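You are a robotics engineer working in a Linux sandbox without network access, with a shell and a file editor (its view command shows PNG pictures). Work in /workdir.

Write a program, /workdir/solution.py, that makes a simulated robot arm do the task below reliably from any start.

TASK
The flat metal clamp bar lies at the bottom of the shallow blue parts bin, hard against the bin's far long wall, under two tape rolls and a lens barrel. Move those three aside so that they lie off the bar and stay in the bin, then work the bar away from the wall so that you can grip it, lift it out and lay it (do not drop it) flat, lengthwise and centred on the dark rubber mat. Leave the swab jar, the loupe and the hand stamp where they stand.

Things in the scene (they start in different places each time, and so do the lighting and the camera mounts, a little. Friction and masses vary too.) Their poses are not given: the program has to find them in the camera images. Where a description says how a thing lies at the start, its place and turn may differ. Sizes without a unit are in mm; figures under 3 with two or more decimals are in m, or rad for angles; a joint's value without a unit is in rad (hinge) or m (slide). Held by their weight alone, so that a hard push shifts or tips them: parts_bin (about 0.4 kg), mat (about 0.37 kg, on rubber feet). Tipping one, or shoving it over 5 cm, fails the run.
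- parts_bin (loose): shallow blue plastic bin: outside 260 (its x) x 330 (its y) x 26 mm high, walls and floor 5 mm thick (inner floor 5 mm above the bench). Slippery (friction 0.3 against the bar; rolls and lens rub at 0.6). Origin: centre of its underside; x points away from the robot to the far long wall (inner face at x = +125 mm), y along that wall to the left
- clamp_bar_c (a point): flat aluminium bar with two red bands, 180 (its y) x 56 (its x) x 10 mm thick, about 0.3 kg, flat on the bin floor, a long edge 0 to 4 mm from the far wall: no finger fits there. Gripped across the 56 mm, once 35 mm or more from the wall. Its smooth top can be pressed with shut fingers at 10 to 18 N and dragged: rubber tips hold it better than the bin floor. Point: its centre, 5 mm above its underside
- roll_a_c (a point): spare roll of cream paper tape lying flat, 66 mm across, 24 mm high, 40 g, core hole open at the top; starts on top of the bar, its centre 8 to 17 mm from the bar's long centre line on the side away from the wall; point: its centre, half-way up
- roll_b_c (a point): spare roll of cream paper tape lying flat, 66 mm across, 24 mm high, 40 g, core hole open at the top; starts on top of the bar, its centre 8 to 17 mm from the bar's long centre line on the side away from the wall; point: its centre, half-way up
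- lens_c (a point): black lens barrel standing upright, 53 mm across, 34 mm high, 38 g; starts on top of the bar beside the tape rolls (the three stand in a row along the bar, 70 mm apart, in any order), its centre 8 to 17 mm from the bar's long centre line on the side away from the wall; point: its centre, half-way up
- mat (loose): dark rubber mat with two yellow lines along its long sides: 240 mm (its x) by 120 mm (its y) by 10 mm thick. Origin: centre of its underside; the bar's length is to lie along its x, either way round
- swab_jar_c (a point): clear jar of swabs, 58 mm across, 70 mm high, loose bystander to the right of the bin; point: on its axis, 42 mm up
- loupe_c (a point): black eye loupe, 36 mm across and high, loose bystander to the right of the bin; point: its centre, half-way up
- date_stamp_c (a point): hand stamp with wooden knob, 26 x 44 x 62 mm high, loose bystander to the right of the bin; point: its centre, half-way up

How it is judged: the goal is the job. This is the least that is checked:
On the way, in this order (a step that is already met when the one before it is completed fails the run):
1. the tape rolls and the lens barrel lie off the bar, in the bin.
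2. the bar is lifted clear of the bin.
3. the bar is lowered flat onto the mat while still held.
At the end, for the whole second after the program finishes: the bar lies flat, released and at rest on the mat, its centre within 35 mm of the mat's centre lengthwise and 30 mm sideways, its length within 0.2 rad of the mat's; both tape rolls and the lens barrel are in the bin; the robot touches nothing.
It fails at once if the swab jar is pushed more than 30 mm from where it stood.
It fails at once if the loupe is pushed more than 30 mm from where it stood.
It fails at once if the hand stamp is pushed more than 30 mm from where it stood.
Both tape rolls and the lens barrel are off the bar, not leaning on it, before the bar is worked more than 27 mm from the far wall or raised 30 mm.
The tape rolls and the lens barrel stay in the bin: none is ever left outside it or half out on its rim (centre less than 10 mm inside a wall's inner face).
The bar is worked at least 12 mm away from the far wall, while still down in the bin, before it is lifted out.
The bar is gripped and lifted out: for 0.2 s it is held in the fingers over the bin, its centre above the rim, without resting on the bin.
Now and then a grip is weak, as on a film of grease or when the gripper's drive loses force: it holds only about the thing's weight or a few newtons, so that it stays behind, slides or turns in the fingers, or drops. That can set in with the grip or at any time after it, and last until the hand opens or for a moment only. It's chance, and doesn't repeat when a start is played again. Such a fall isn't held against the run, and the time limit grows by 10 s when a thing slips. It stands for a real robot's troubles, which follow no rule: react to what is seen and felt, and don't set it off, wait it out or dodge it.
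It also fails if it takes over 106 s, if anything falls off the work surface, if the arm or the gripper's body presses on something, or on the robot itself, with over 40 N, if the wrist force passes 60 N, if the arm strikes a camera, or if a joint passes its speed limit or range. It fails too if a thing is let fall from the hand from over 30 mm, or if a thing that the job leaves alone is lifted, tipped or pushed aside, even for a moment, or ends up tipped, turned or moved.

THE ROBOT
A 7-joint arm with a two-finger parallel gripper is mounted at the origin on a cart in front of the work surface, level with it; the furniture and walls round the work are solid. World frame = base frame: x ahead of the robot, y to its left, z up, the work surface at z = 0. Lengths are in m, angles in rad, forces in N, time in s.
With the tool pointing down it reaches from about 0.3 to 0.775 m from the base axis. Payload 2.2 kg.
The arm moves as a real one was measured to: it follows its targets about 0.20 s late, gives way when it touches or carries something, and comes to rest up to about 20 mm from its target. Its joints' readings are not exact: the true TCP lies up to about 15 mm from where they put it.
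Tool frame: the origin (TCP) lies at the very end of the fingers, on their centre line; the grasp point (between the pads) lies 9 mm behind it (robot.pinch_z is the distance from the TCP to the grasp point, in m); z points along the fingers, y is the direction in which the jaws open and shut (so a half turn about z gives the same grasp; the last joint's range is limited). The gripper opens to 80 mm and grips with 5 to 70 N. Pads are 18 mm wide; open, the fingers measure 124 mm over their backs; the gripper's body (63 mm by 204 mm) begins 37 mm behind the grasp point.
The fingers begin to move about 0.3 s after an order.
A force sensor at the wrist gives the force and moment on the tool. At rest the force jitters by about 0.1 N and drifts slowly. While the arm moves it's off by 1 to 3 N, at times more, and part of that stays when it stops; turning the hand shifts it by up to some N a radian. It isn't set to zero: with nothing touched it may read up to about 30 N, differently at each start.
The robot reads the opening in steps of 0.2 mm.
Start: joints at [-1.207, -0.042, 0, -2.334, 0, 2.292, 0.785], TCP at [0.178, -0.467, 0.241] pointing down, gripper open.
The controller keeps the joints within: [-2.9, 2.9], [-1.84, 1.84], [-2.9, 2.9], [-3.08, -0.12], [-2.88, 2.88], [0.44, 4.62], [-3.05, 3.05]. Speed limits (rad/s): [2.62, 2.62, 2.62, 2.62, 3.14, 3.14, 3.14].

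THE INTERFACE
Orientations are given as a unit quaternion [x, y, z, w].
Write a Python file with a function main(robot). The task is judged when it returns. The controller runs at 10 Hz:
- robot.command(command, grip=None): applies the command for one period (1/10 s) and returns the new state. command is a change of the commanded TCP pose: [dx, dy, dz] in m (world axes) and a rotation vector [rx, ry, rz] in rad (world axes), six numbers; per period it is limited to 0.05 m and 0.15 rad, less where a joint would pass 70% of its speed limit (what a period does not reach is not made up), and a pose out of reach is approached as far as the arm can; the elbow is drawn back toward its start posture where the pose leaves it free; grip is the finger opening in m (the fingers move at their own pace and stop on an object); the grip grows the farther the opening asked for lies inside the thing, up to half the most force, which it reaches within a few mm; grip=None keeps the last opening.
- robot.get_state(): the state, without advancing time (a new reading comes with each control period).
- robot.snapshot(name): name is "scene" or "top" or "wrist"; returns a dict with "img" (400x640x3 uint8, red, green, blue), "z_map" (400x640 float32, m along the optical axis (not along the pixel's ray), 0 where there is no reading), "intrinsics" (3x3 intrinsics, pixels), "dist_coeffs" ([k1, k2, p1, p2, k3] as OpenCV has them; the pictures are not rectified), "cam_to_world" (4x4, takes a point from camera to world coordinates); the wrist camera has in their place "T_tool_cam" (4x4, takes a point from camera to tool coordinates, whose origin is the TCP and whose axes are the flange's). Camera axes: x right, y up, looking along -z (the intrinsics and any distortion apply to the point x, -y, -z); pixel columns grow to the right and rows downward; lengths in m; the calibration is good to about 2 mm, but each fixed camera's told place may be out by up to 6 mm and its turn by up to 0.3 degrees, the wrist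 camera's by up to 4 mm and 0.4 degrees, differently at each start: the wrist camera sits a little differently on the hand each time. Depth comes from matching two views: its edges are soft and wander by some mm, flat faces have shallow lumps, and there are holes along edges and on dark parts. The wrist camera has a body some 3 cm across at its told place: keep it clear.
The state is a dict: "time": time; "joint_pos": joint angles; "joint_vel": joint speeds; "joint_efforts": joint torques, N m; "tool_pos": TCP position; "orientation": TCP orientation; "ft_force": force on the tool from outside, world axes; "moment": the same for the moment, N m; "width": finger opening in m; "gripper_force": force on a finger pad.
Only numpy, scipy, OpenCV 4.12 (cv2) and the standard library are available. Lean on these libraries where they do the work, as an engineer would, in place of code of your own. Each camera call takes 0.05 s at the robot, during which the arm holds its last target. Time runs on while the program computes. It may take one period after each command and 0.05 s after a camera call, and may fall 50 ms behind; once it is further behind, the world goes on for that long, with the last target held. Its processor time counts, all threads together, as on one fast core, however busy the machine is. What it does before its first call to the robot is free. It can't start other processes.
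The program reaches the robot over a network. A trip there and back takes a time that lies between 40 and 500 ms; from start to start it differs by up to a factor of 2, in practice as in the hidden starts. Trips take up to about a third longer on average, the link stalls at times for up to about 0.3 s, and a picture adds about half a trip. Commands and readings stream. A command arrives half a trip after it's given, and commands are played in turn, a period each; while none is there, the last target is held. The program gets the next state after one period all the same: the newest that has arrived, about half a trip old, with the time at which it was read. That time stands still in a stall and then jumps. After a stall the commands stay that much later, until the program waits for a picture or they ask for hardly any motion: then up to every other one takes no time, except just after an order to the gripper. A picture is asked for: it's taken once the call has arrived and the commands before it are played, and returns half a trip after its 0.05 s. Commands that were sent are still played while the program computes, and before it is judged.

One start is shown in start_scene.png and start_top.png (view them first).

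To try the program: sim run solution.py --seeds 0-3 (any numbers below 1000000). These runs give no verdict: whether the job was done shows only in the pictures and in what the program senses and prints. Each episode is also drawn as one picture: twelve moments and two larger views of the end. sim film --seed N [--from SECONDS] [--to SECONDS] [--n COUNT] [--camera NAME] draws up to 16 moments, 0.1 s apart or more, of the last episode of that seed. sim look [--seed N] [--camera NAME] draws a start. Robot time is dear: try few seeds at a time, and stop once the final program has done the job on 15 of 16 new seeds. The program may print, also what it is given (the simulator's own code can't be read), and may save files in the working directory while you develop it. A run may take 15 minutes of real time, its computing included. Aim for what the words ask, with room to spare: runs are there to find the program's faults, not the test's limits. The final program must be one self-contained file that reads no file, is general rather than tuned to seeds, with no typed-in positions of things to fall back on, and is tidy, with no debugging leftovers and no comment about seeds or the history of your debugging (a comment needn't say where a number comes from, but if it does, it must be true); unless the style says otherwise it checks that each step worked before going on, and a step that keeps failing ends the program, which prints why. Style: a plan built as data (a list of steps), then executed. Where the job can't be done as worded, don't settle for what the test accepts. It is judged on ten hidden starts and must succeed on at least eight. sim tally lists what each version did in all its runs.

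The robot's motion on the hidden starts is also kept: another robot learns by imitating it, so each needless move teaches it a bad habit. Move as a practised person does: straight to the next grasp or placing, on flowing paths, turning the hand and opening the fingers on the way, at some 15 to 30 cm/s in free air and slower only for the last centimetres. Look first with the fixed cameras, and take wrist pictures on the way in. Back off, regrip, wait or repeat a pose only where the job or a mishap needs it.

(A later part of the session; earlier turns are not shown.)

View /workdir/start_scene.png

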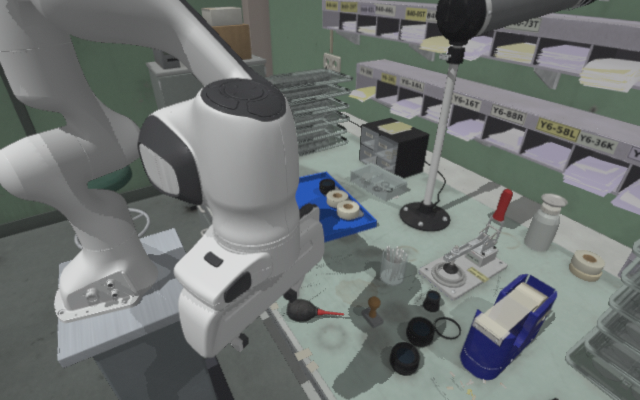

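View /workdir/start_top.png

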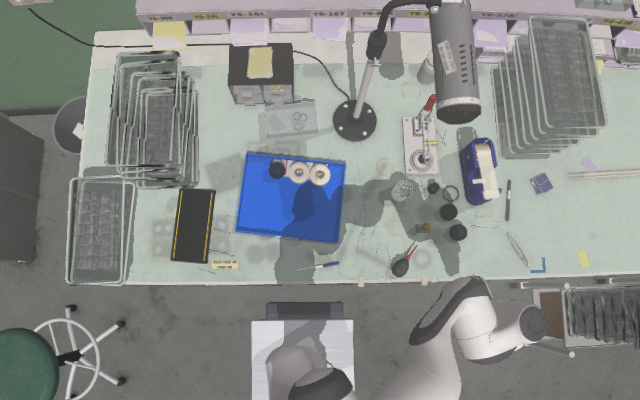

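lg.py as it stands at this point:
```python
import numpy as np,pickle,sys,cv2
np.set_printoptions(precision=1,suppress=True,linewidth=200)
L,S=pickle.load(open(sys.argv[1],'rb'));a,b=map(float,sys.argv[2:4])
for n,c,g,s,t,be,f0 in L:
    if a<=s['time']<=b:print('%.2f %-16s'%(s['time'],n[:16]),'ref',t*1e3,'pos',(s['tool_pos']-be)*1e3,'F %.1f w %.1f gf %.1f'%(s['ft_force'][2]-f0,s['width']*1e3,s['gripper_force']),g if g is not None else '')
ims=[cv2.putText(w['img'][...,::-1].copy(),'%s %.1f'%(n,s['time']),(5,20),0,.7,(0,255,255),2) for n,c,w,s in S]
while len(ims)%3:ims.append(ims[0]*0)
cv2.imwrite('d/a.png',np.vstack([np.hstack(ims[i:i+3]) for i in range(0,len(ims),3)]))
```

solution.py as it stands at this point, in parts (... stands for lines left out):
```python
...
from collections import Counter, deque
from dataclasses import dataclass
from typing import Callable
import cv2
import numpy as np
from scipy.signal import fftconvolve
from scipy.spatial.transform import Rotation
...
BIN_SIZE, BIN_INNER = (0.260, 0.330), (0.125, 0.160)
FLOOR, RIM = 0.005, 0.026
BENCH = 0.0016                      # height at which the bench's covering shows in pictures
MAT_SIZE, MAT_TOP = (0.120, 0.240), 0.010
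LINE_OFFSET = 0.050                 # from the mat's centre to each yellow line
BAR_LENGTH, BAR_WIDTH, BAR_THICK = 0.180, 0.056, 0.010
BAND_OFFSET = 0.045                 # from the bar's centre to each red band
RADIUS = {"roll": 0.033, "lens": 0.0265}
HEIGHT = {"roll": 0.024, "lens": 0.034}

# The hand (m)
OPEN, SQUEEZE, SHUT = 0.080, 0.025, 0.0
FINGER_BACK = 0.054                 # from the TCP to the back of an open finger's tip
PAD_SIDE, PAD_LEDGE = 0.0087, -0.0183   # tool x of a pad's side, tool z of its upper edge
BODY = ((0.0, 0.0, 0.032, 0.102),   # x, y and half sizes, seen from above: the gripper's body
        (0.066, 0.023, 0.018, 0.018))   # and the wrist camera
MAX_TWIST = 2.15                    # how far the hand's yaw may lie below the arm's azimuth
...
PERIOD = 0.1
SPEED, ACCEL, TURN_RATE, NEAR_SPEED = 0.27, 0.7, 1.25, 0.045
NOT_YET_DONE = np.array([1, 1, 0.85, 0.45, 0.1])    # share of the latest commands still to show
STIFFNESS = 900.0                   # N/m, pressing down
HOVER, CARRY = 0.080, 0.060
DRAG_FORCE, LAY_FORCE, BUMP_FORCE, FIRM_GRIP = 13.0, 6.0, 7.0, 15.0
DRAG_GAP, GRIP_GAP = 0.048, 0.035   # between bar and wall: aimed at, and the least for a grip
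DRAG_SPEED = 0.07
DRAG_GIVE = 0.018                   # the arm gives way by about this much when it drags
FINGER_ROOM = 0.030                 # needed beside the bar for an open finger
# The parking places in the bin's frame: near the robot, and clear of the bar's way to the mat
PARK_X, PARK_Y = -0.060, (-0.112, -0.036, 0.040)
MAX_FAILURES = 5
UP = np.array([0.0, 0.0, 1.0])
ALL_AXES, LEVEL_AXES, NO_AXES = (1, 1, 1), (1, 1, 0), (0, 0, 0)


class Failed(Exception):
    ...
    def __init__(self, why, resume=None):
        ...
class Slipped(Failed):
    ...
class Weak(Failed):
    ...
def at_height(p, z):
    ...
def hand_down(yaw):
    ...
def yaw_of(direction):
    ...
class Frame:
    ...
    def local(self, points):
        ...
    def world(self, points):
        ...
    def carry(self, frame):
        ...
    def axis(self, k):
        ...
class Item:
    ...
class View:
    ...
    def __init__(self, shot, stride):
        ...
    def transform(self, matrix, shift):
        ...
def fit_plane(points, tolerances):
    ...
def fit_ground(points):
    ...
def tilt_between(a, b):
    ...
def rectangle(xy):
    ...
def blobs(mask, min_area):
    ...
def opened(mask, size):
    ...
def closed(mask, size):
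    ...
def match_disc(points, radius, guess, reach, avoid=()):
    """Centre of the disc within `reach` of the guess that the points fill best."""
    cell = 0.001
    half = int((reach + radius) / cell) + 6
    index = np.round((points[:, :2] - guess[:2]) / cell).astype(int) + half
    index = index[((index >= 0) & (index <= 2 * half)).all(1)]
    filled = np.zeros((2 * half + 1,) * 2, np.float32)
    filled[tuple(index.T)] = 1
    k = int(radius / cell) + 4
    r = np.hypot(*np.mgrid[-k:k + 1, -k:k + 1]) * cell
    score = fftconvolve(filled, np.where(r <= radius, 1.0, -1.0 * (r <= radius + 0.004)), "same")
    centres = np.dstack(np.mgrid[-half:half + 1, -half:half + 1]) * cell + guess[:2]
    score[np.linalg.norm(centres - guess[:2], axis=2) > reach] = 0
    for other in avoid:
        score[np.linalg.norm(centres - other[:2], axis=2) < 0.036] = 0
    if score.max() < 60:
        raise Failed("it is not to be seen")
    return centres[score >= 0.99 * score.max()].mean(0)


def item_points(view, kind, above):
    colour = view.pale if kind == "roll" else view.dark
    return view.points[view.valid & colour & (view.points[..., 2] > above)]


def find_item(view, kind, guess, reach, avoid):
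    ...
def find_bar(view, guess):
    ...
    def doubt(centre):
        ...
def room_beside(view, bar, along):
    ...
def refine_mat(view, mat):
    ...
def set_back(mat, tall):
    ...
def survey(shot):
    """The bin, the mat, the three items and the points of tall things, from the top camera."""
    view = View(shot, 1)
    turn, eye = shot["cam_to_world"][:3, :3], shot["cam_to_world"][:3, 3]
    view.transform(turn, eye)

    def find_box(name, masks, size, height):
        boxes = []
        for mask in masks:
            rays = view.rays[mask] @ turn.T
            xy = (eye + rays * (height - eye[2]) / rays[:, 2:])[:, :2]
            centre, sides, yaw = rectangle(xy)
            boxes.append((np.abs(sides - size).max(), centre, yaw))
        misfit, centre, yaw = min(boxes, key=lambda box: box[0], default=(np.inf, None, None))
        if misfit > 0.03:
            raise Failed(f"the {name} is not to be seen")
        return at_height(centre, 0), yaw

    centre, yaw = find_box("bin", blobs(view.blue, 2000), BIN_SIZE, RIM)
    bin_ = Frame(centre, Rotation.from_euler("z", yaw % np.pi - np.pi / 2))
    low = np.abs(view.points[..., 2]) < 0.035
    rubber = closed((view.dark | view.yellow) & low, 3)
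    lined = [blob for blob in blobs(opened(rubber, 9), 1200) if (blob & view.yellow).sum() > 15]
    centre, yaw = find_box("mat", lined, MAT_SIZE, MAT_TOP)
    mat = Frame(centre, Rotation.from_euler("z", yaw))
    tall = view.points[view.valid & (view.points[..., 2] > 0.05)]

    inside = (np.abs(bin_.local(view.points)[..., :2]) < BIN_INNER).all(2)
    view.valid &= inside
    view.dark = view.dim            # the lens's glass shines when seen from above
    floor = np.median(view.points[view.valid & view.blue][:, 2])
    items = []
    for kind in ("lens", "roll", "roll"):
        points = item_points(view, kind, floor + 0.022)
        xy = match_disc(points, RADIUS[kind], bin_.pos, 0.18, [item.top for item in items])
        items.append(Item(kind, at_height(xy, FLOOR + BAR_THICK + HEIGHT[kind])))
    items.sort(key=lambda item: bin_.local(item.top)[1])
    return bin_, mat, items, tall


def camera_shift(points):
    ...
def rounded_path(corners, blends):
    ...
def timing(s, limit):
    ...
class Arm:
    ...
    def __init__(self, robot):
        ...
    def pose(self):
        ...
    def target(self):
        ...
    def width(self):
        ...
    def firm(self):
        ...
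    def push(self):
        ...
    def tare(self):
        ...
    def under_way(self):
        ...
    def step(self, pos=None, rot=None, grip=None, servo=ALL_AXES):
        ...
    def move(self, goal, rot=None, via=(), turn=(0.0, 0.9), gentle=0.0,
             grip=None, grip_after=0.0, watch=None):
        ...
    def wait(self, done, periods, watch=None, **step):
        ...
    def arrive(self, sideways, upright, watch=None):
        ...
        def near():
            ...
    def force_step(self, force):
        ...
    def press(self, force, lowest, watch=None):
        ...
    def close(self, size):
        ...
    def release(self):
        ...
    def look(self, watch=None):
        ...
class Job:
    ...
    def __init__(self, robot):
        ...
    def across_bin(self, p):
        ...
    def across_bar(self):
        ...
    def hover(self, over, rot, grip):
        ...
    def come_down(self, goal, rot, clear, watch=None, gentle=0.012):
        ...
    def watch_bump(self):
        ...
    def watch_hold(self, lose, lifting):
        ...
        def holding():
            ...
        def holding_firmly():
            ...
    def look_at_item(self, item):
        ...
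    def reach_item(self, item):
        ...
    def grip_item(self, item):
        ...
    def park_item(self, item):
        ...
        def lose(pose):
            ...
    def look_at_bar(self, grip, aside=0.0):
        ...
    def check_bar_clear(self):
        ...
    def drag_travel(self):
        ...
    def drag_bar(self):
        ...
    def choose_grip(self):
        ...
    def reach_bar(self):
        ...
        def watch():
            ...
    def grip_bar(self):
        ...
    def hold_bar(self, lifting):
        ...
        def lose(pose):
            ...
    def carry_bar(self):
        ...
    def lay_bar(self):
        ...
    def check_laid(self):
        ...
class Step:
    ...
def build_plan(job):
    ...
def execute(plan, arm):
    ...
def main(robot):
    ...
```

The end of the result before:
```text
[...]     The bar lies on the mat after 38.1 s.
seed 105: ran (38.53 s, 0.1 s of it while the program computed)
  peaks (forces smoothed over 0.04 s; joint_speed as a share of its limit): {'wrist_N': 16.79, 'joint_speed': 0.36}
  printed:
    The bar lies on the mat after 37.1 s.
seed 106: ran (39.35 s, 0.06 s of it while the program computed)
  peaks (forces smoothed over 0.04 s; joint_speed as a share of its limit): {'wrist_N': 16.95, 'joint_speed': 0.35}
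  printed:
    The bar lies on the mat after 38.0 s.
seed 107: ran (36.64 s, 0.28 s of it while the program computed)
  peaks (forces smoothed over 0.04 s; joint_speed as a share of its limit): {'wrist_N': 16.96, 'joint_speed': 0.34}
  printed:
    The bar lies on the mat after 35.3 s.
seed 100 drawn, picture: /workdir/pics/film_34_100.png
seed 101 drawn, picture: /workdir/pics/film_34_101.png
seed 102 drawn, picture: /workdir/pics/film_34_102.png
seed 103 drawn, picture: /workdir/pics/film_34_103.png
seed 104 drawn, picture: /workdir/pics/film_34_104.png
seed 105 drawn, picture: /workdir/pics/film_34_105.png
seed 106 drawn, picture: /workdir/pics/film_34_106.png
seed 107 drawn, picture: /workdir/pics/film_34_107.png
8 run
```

```bash
cd /workdir; cat > sv.py <<'E'
import numpy as np,pickle,glob,cv2
import solution as So
from solution import *
np.set_printoptions(precision=0,suppress=True,linewidth=200)
ims=[];md=So.match_disc
def m2(p,r,g,*a):
    c=md(p,r,g,*a);im=np.zeros((150,300,3),np.uint8)
    for q in p:cv2.circle(im,(int(150-(q[1]-g[1])*1e3),int(160-(q[0]-g[0])*1e3)),0,(255,255,255))
    cv2.circle(im,(int(150-(c[1]-g[1])*1e3),int(160-(c[0]-g[0])*1e3)),int(r*1e3),(0,0,255));ims.append(im);return c
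So.match_disc=m2
for f in ('d/run_219638275.pkl','d/run_219956508.pkl'):
    L,S=pickle.load(open(f,'rb'));b,m,it,_=survey(S[0][2]);print([b.local(i.top)[:2]*1e3 for i in it])
cv2.imwrite('d/a.png',cv2.resize(np.vstack([np.hstack(ims[:3]),np.hstack(ims[3:6])]),None,fx=2,fy=2))
E
python sv.py
```

View /workdir/d/a.png

```text
[array([ 83., -36.]), array([85., 19.]), array([89., 85.])]
[array([ 89., -82.]), array([88., -9.]), array([90., 37.])]
```

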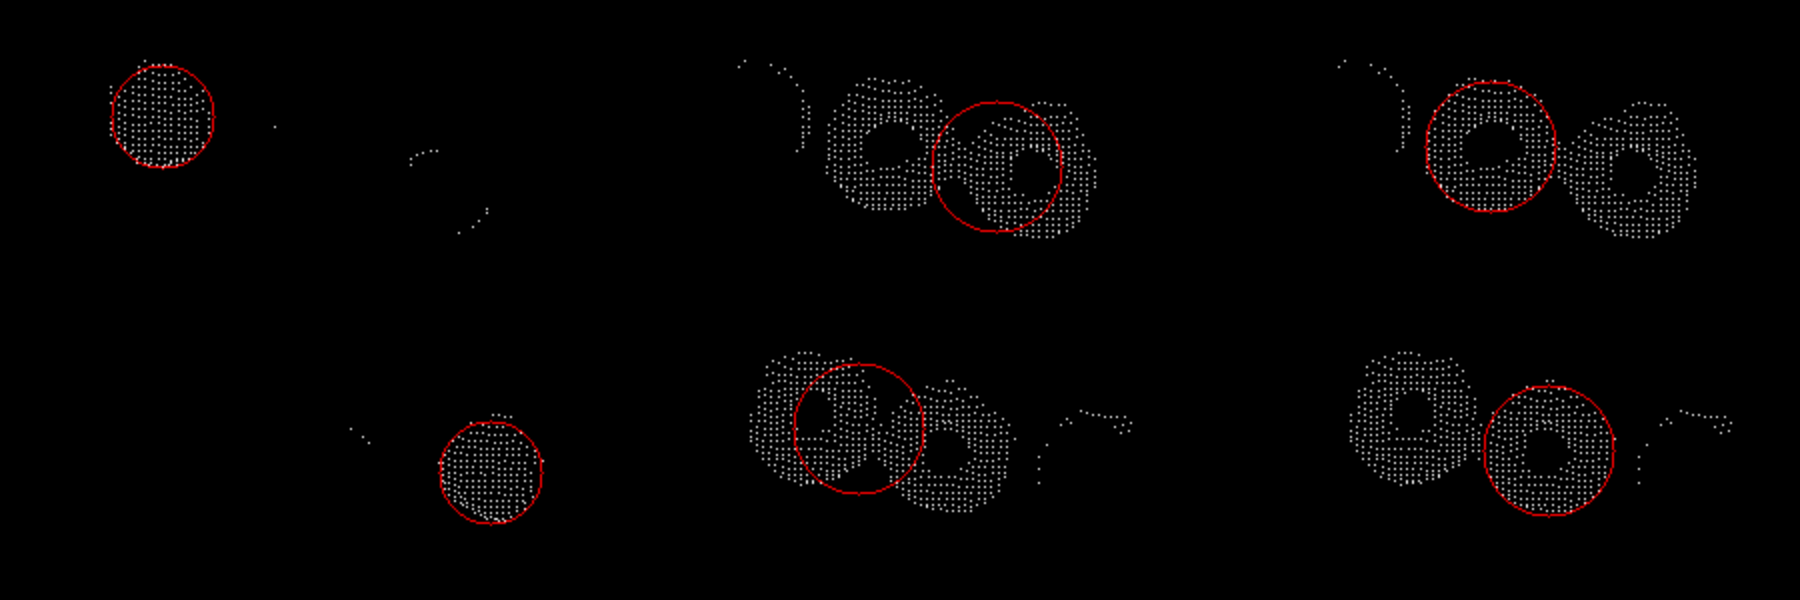

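```bash
cd /workdir; python - <<'E'
exec(open('ed.py').read())
rep("    return centres[score >= 0.99 * score.max()].mean(0)\n","""    best = centres[np.unravel_index(score.argmax(), score.shape)]
    peak = (score >= 0.99 * score.max()) & (np.linalg.norm(centres - best, axis=2) < 0.005)
    return centres[peak].mean(0)
""")
rep("(-0.112, -0.036, 0.040)","(-0.109, -0.033, 0.043)")
save()
E
python - <<'E'
import numpy as np,pickle,glob
from solution import *
for f in sorted(glob.glob('d/run_*')):
    b,m,it,_=survey(pickle.load(open(f,'rb'))[1][0][2]);print(np.diff([b.local(i.top)[1] for i in it]).round(3),end=' ')
E
echo; sim run solution.py --seeds 200-215
```

```text
[0.067 0.071] [0.066 0.072] [0.066 0.072] [0.073 0.066] [0.066 0.072] [0.073 0.069] [0.066 0.072] [0.067 0.069] [0.068 0.07 ] [0.067 0.074] [0.067 0.069] [0.068 0.072] [0.067 0.074] [0.069 0.068] [0.067 0.074] [0.068 0.07 ] [0.067 0.072] [0.071 0.068] [0.068 0.07 ] [0.067 0.068] 
seed 200: ran (38.57 s, 0.26 s of it while the program computed)
  peaks (forces smoothed over 0.04 s; joint_speed as a share of its limit): {'wrist_N': 16.41, 'joint_speed': 0.35}
  printed:
    The bar lies on the mat after 37.2 s.
seed 201: ran (38.62 s, 0.27 s of it while the program computed)
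  peaks (forces smoothed over 0.04 s; joint_speed as a share of its limit): {'wrist_N': 17.48, 'joint_speed': 0.33}
  printed:
    The bar lies on the mat after 37.2 s.
seed 202: ran (36.78 s, 0.23 s of it while the program computed)
  peaks (forces smoothed over 0.04 s; joint_speed as a share of its limit): {'wrist_N': 15.98, 'joint_speed': 0.36}
  printed:
    The bar lies on the mat after 35.4 s.
seed 203: ran (40.18 s, 0.17 s of it while the program computed)
  peaks (forces smoothed over 0.04 s; joint_speed as a share of its limit): {'wrist_N': 16.58, 'joint_speed': 0.37}
  printed:
    The bar lies on the mat after 38.8 s.
seed 204: ran (37.45 s, 0.11 s of it while the program computed)
  peaks (forces smoothed over 0.04 s; joint_speed as a share of its limit): {'wrist_N': 16.36, 'joint_speed': 0.36}
  printed:
    The bar lies on the mat after 36.1 s.
seed 205: ran (37.62 s, 0.06 s of it while the program computed)
  peaks (forces smoothed over 0.04 s; joint_speed as a share of its limit): {'wrist_N': 14.56, 'joint_speed': 0.36}
  printed:
    The bar lies on the mat after 36.3 s.
seed 206: ran (38.35 s, 0.23 s of it while the program computed)
  peaks (forces smoothed over 0.04 s; joint_speed as a share of its limit): {'wrist_N': 16.61, 'joint_speed': 0.38}
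  printed:
    The bar lies on the mat after 37.0 s.
seed 207: ran (38.41 s, 0.23 s of it while the program computed)
  peaks (forces smoothed over 0.04 s; joint_speed as a share of its limit): {'wrist_N': 17.42, 'joint_speed': 0.33}
  printed:
    The bar lies on the mat after 37.0 s.
seed 208: ran (43.56 s, 0.12 s of it while the program computed)
  peaks (forces smoothed over 0.04 s; joint_speed as a share of its limit): {'wrist_N': 17.9, 'joint_speed': 0.36}
  printed:
    15.2 s, park item 2: the grip went weak
    The bar lies on the mat after 42.2 s.
seed 209: ran (39.47 s, 0.15 s of it while the program computed)
  peaks (forces smoothed over 0.04 s; joint_speed as a share of its limit): {'wrist_N': 17.19, 'joint_speed': 0.35}
  printed:
    The bar lies on the mat after 38.1 s.
seed 210: ran (38.58 s, 0.2 s of it while the program computed)
  peaks (forces smoothed over 0.04 s; joint_speed as a share of its limit): {'wrist_N': 16.52, 'joint_speed': 0.34}
  printed:
    The bar lies on the mat after 37.2 s.
seed 211: ran (40.55 s, 0.13 s of it while the program computed)
  peaks (forces smoothed over 0.04 s; joint_speed as a share of its limit): {'wrist_N': 17.18, 'joint_speed': 0.33}
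  printed:
    13.8 s, park item 2: the grip went weak
    The bar lies on the mat after 39.2 s.
seed 212: ran (37.33 s, 0.11 s of it while the program computed)
  peaks (forces smoothed over 0.04 s; joint_speed as a share of its limit): {'wrist_N': 17.13, 'joint_speed': 0.34}
  printed:
    The bar lies on the mat after 36.0 s.
seed 213: ran (38.86 s, 0.12 s of it while the program computed)
  peaks (forces smoothed over 0.04 s; joint_speed as a share of its limit): {'wrist_N': 16.75, 'joint_speed': 0.34}
  printed:
    The bar lies on the mat after 37.5 s.
seed 214: ran (9.4 s, 0.17 s of it while the program computed)
  peaks (forces smoothed over 0.04 s; joint_speed as a share of its limit): {'wrist_N': 1.47, 'joint_speed': 0.26}
  printed:
    3.4 s, look at item 1: it is not to be seen
    4.8 s, look at item 1: it is not to be seen
    6.0 s, look at item 1: it is not to be seen
    6.9 s, look at item 1: it is not to be seen
    8.1 s, look at item 1: it is not to be seen
    Giving up: 'look at item 1' failed 5 times.
seed 215: ran (38.18 s, 0.08 s of it while the program computed)
  peaks (forces smoothed over 0.04 s; joint_speed as a share of its limit): {'wrist_N': 17.19, 'joint_speed': 0.35}
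  printed:
    The bar lies on the mat after 36.8 s.
seed 200 drawn, picture: /workdir/pics/film_50_200.png
seed 201 drawn, picture: /workdir/pics/film_50_201.png
seed 202 drawn, picture: /workdir/pics/film_50_202.png
seed 203 drawn, picture: /workdir/pics/film_50_203.png
seed 204 drawn, picture: /workdir/pics/film_50_204.png
seed 205 drawn, picture: /workdir/pics/film_50_205.png
seed 206 drawn, picture: /workdir/pics/film_50_206.png
seed 207 drawn, picture: /workdir/pics/film_50_207.png
seed 208 drawn, picture: /workdir/pics/film_50_208.png
seed 209 drawn, picture: /workdir/pics/film_50_209.png
seed 210 drawn, picture: /workdir/pics/film_50_210.png
seed 211 drawn, picture: /workdir/pics/film_50_211.png
seed 212 drawn, picture: /workdir/pics/film_50_212.png
seed 213 drawn, picture: /workdir/pics/film_50_213.png
seed 214 drawn, picture: /workdir/pics/film_50_214.png
seed 215 drawn, picture: /workdir/pics/film_50_215.png
16 run
```

```bash
cd /workdir; cat solution.py dbg.py > dev.py; sim run dev.py --seeds 214 | tail -4; f=$(ls -t d/run_* | head -1); python lg.py $f 0 0; sed -i "s#for f in .*#for f in ('$f','$f'):#" sv.py; cp d/a.png d/b.png; python sv.py
```

View /workdir/d/b.png

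View /workdir/d/a.png

```text
    Giving up: 'look at item 1' failed 5 times.
    /workdir/d/run_222421097.pkl
seed 214 drawn, picture: /workdir/pics/film_51_214.png
1 run
[array([  93., -151.]), array([ 89., -65.]), array([89.,  3.])]
[array([  93., -151.]), array([ 89., -65.]), array([89.,  3.])]
```

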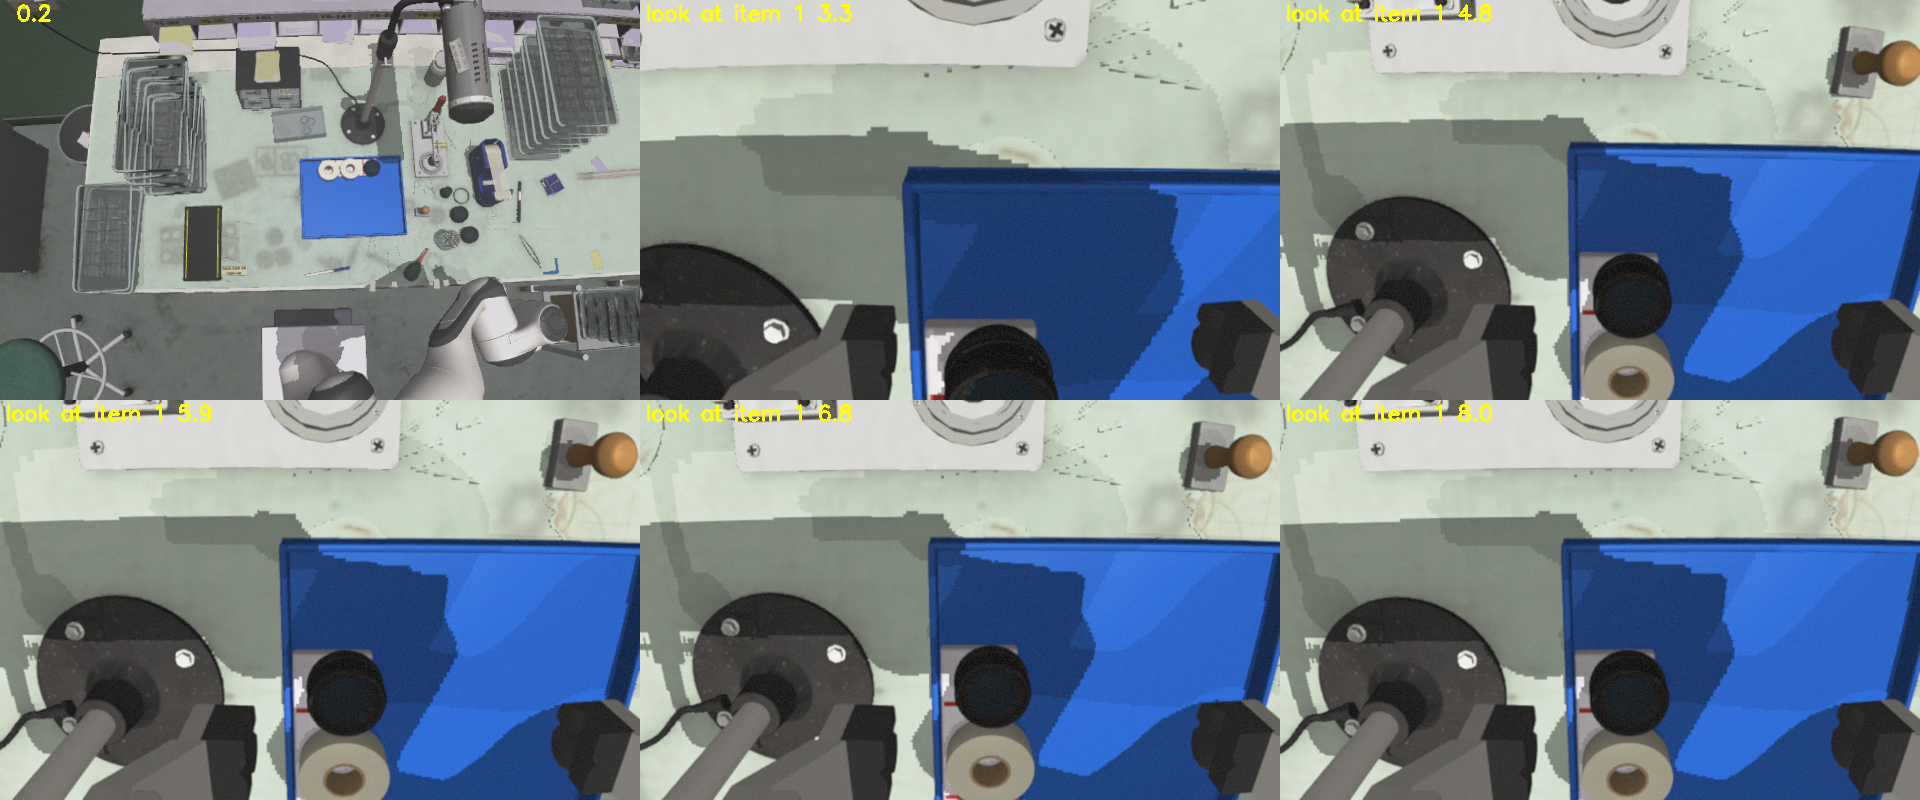

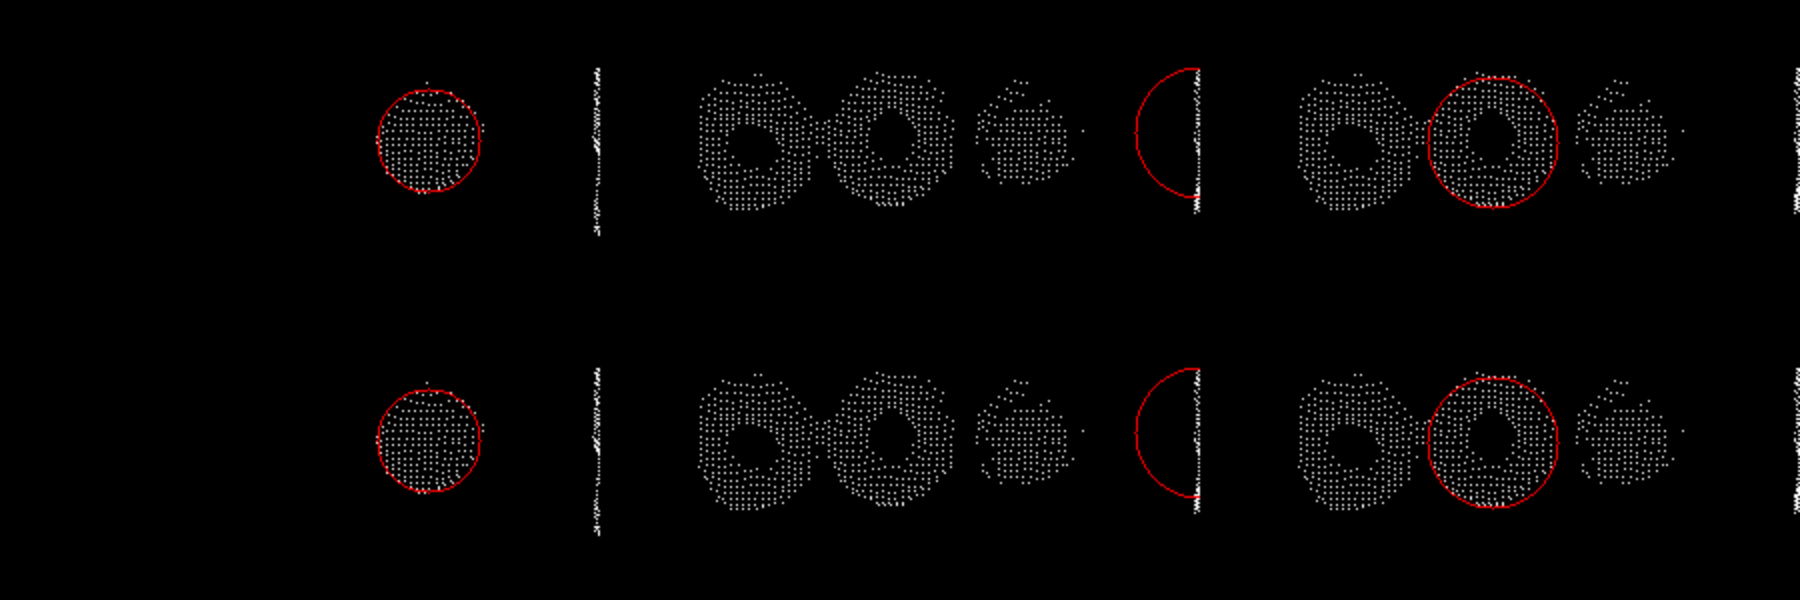

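```bash
cd /workdir; python - <<'E'
exec(open('ed.py').read())
rep("    return view.points[view.valid & colour & (view.points[..., 2] > above)]","    z = view.points[..., 2]\n    return view.points[view.valid & colour & (z > above) & (z < above + 0.045)]")
rep("    return bin_, mat, items, tall","""    gaps = np.linalg.norm(np.diff([item.top[:2] for item in items], axis=0), axis=1)
    if np.abs(gaps - ROW_PITCH).max() > 0.015:
        raise Failed("the rolls and the lens are not seen in a row")
    return bin_, mat, items, tall""")
rep('HEIGHT = {"roll": 0.024, "lens": 0.034}\n','HEIGHT = {"roll": 0.024, "lens": 0.034}\nROW_PITCH = 0.070                   # between the rolls and the lens on the bar\n')
save()
E
python - <<'E'
import numpy as np,pickle,glob
from solution import *
for f in sorted(glob.glob('d/run_*')):
    b,m,it,_=survey(pickle.load(open(f,'rb'))[1][0][2]);print(np.diff([b.local(i.top)[1] for i in it]).round(3),end=' ')
E
echo; sim run solution.py --seeds 214 | grep -v drawn; sim run solution.py --seeds 300-315 | grep -v "printed:"
```

```text
[0.067 0.071] [0.066 0.072] [0.066 0.072] [0.073 0.066] [0.066 0.072] [0.073 0.069] [0.066 0.072] [0.067 0.069] [0.068 0.07 ] [0.067 0.074] [0.067 0.069] [0.068 0.072] [0.067 0.074] [0.069 0.068] [0.067 0.074] [0.068 0.07 ] [0.067 0.072] [0.071 0.068] [0.068 0.07 ] [0.067 0.068] [0.068 0.07 ] 
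seed 214: ran (37.29 s, 0.11 s of it while the program computed)
  peaks (forces smoothed over 0.04 s; joint_speed as a share of its limit): {'wrist_N': 16.57, 'joint_speed': 0.36}
  printed:
    The bar lies on the mat after 36.0 s.
1 run
seed 300: ran (38.28 s, 0.23 s of it while the program computed)
  peaks (forces smoothed over 0.04 s; joint_speed as a share of its limit): {'wrist_N': 16.82, 'joint_speed': 0.37}
    The bar lies on the mat after 36.9 s.
seed 301: ran (42.43 s, 0.14 s of it while the program computed)
  peaks (forces smoothed over 0.04 s; joint_speed as a share of its limit): {'wrist_N': 16.24, 'joint_speed': 0.34}
    7.5 s, park item 1: the grip went weak
    The bar lies on the mat after 41.0 s.
seed 302: ran (39.7 s, 0.22 s of it while the program computed)
  peaks (forces smoothed over 0.04 s; joint_speed as a share of its limit): {'wrist_N': 16.93, 'joint_speed': 0.37}
    The bar lies on the mat after 38.3 s.
seed 303: ran (36.34 s, 0.09 s of it while the program computed)
  peaks (forces smoothed over 0.04 s; joint_speed as a share of its limit): {'wrist_N': 17.0, 'joint_speed': 0.33}
    The bar lies on the mat after 35.0 s.
seed 304: ran (43.61 s, 0.09 s of it while the program computed)
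  peaks (forces smoothed over 0.04 s; joint_speed as a share of its limit): {'wrist_N': 17.08, 'joint_speed': 0.35}
    31.6 s, carry the bar: it slipped from the fingers
    The bar lies on the mat after 42.2 s.
seed 305: ran (38.98 s, 0.06 s of it while the program computed)
  peaks (forces smoothed over 0.04 s; joint_speed as a share of its limit): {'wrist_N': 16.75, 'joint_speed': 0.37}
    The bar lies on the mat after 37.6 s.
seed 306: ran (37.18 s, 0.2 s of it while the program computed)
  peaks (forces smoothed over 0.04 s; joint_speed as a share of its limit): {'wrist_N': 16.96, 'joint_speed': 0.34}
    The bar lies on the mat after 35.8 s.
seed 307: ran (39.03 s, 0.23 s of it while the program computed)
  peaks (forces smoothed over 0.04 s; joint_speed as a share of its limit): {'wrist_N': 16.85, 'joint_speed': 0.35}
    The bar lies on the mat after 37.6 s.
seed 308: ran (36.55 s, 0.12 s of it while the program computed)
  peaks (forces smoothed over 0.04 s; joint_speed as a share of its limit): {'wrist_N': 16.72, 'joint_speed': 0.35}
    The bar lies on the mat after 35.2 s.
seed 309: ran (37.81 s, 0.24 s of it while the program computed)
  peaks (forces smoothed over 0.04 s; joint_speed as a share of its limit): {'wrist_N': 16.24, 'joint_speed': 0.34}
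    The bar lies on the mat after 36.4 s.
seed 310: ran (38.49 s, 0.12 s of it while the program computed)
  peaks (forces smoothed over 0.04 s; joint_speed as a share of its limit): {'wrist_N': 17.0, 'joint_speed': 0.36}
    The bar lies on the mat after 37.1 s.
seed 311: ran (38.07 s, 0.07 s of it while the program computed)
  peaks (forces smoothed over 0.04 s; joint_speed as a share of its limit): {'wrist_N': 17.19, 'joint_speed': 0.34}
    The bar lies on the mat after 36.7 s.
seed 312: ran (45.61 s, 0.28 s of it while the program computed)
  peaks (forces smoothed over 0.04 s; joint_speed as a share of its limit): {'wrist_N': 16.83, 'joint_speed': 0.36}
    12.9 s, park item 2: it slipped from the fingers
    18.3 s, park item 2: the grip went weak
    The bar lies on the mat after 44.2 s.
seed 313: ran (36.8 s, 0.21 s of it while the program computed)
  peaks (forces smoothed over 0.04 s; joint_speed as a share of its limit): {'wrist_N': 16.22, 'joint_speed': 0.36}
    The bar lies on the mat after 35.5 s.
seed 314: ran (38.52 s, 0.2 s of it while the program computed)
  peaks (forces smoothed over 0.04 s; joint_speed as a share of its limit): {'wrist_N': 17.1, 'joint_speed': 0.37}
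    The bar lies on the mat after 37.1 s.
seed 315: ran (36.72 s, 0.19 s of it while the program computed)
  peaks (forces smoothed over 0.04 s; joint_speed as a share of its limit): {'wrist_N': 16.6, 'joint_speed': 0.32}
    The bar lies on the mat after 35.4 s.
seed 300 drawn, picture: /workdir/pics/film_68_300.png
seed 301 drawn, picture: /workdir/pics/film_68_301.png
seed 302 drawn, picture: /workdir/pics/film_68_302.png
seed 303 drawn, picture: /workdir/pics/film_68_303.png
seed 304 drawn, picture: /workdir/pics/film_68_304.png
seed 305 drawn, picture: /workdir/pics/film_68_305.png
seed 306 drawn, picture: /workdir/pics/film_68_306.png
seed 307 drawn, picture: /workdir/pics/film_68_307.png
seed 308 drawn, picture: /workdir/pics/film_68_308.png
seed 309 drawn, picture: /workdir/pics/film_68_309.png
seed 310 drawn, picture: /workdir/pics/film_68_310.png
seed 311 drawn, picture: /workdir/pics/film_68_311.png
seed 312 drawn, picture: /workdir/pics/film_68_312.png
seed 313 drawn, picture: /workdir/pics/film_68_313.png
seed 314 drawn, picture: /workdir/pics/film_68_314.png
seed 315 drawn, picture: /workdir/pics/film_68_315.png
16 run
```

```bash
cd /workdir; python - <<'E'
import cv2,numpy as np
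ims=[cv2.resize(cv2.imread(f'pics/film_68_{s}.png')[675:],(640,240),interpolation=cv2.INTER_AREA) for s in range(300,316)]
ims+=[ims[0]*0]*2
cv2.imwrite('d/a.png',np.vstack([np.hstack(ims[i:i+3]) for i in range(0,18,3)]))
E
sim film --seed 304 --from 29.5 --to 42 --n 16 --camera scene; sim tally | tail -4; grep -n -i "seed\|debug\|pickle\|open(" solution.py; wc -l solution.py
```

View /workdir/d/a.png

```text
picture: /workdir/pics/part_1_304.png
version 15, solution.py: 8 runs, on seeds 100-107; peak wrist force 18 N, highest fall 1 mm, largest shift of a thing to be left alone 0 mm
version 16, solution.py: 16 runs, on seeds 200-215; peak wrist force 18 N, highest fall 2 mm, largest shift of a thing to be left alone 0 mm
version 17, dev.py: 1 runs, on seeds 214; peak wrist force 1 N, highest fall 0 mm, largest shift of a thing to be left alone 0 mm
version 18, solution.py as it stands: 17 runs, on seeds 214,300-315; peak wrist force 17 N, highest fall 6 mm, largest shift of a thing to be left alone 0 mm
964 solution.py
```

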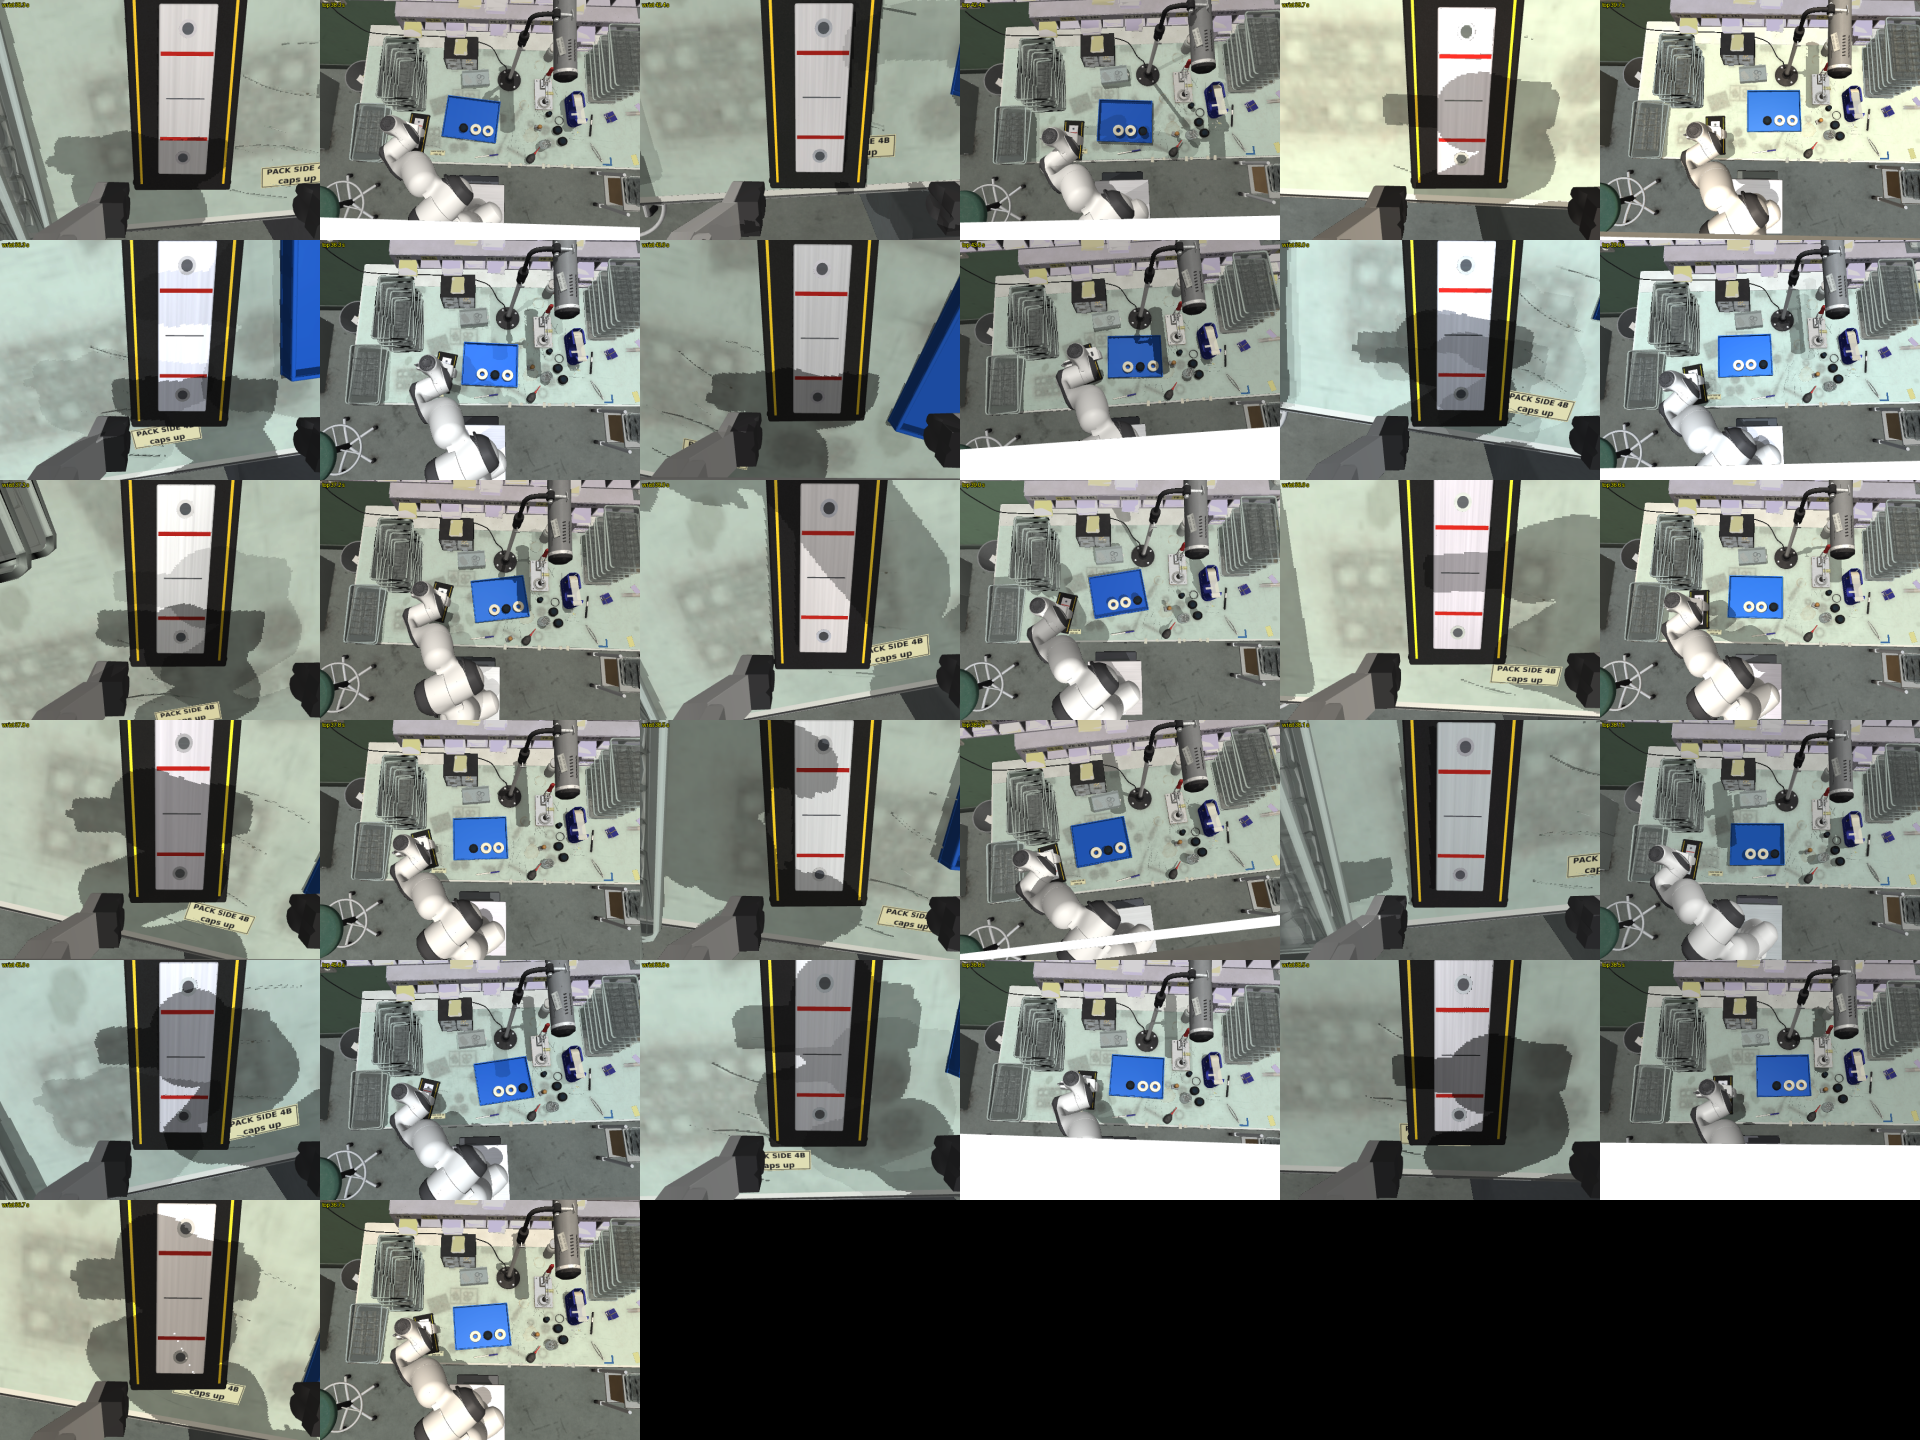

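View /workdir/pics/part_1_304.png

```bash
cd /workdir; sim tally; rm -f fa.py fb.py fc.py fd.py dev.py
```

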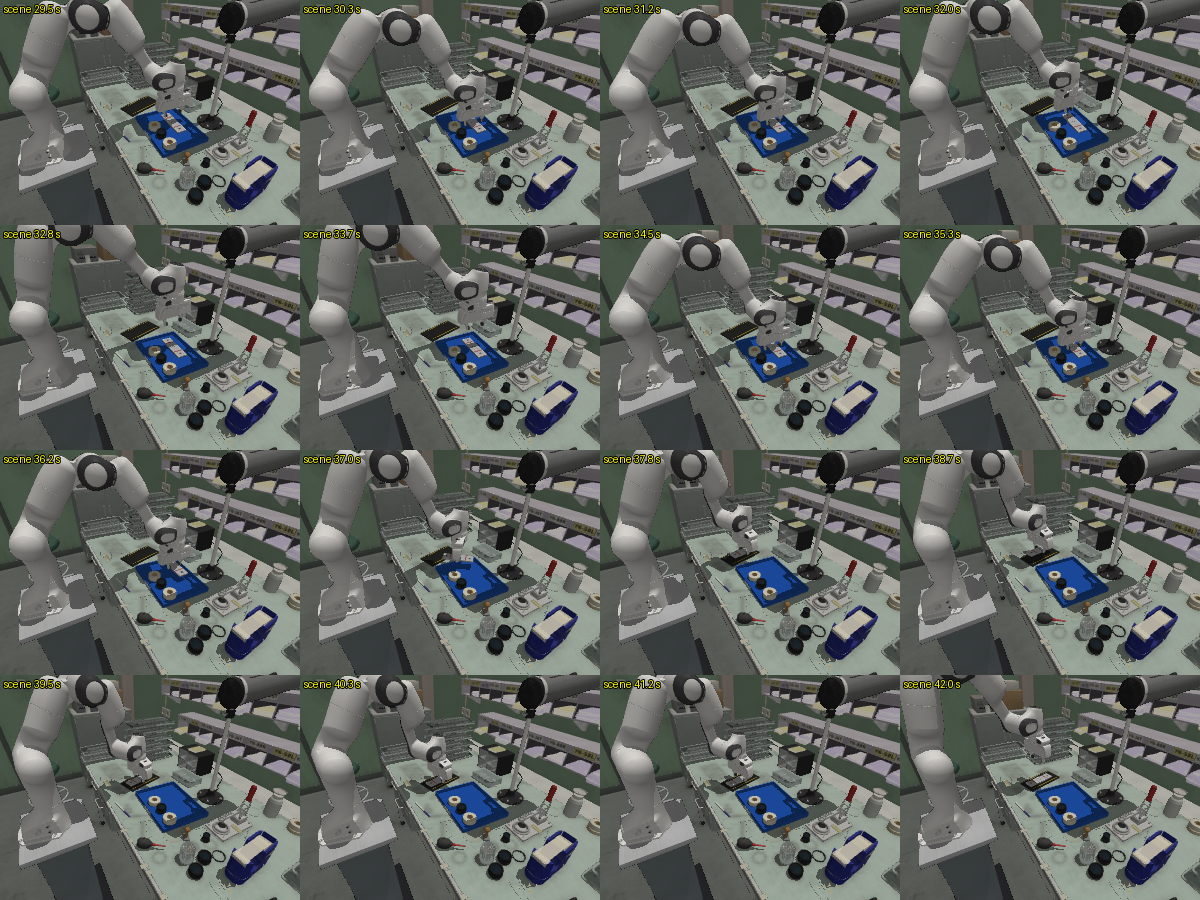

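```text
versions 1-6: 14 runs
version 7, fb.py: 1 runs, on seeds 6; peak wrist force 13 N, highest fall 14 mm, largest shift of a thing to be left alone 0 mm
version 8, fc.py: 1 runs, on seeds 7; peak wrist force 16 N, highest fall 15 mm, largest shift of a thing to be left alone 0 mm
version 9, fa.py: 1 runs, on seeds 5; peak wrist force 17 N, highest fall 33 mm, largest shift of a thing to be left alone 0 mm
version 10, fb.py: 1 runs, on seeds 8; peak wrist force 17 N, highest fall 18 mm, largest shift of a thing to be left alone 0 mm
version 11, fc.py: 1 runs, on seeds 7; peak wrist force 17 N, highest fall 21 mm, largest shift of a thing to be left alone 0 mm
version 12, fd.py: 1 runs, on seeds 9; peak wrist force 17 N, highest fall 10 mm, largest shift of a thing to be left alone 0 mm
version 13, dev.py: 4 runs, on seeds 7,10-12; peak wrist force 17 N, highest fall 1 mm, largest shift of a thing to be left alone 0 mm
version 14, dev.py: 2 runs, on seeds 13-14; peak wrist force 17 N, highest fall 1 mm, largest shift of a thing to be left alone 0 mm
version 15, solution.py: 8 runs, on seeds 100-107; peak wrist force 18 N, highest fall 1 mm, largest shift of a thing to be left alone 0 mm
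version 16, solution.py: 16 runs, on seeds 200-215; peak wrist force 18 N, highest fall 2 mm, largest shift of a thing to be left alone 0 mm
version 17, dev.py: 1 runs, on seeds 214; peak wrist force 1 N, highest fall 0 mm, largest shift of a thing to be left alone 0 mm
version 18, solution.py as it stands: 17 runs, on seeds 214,300-315; peak wrist force 17 N, highest fall 6 mm, largest shift of a thing to be left alone 0 mm
```

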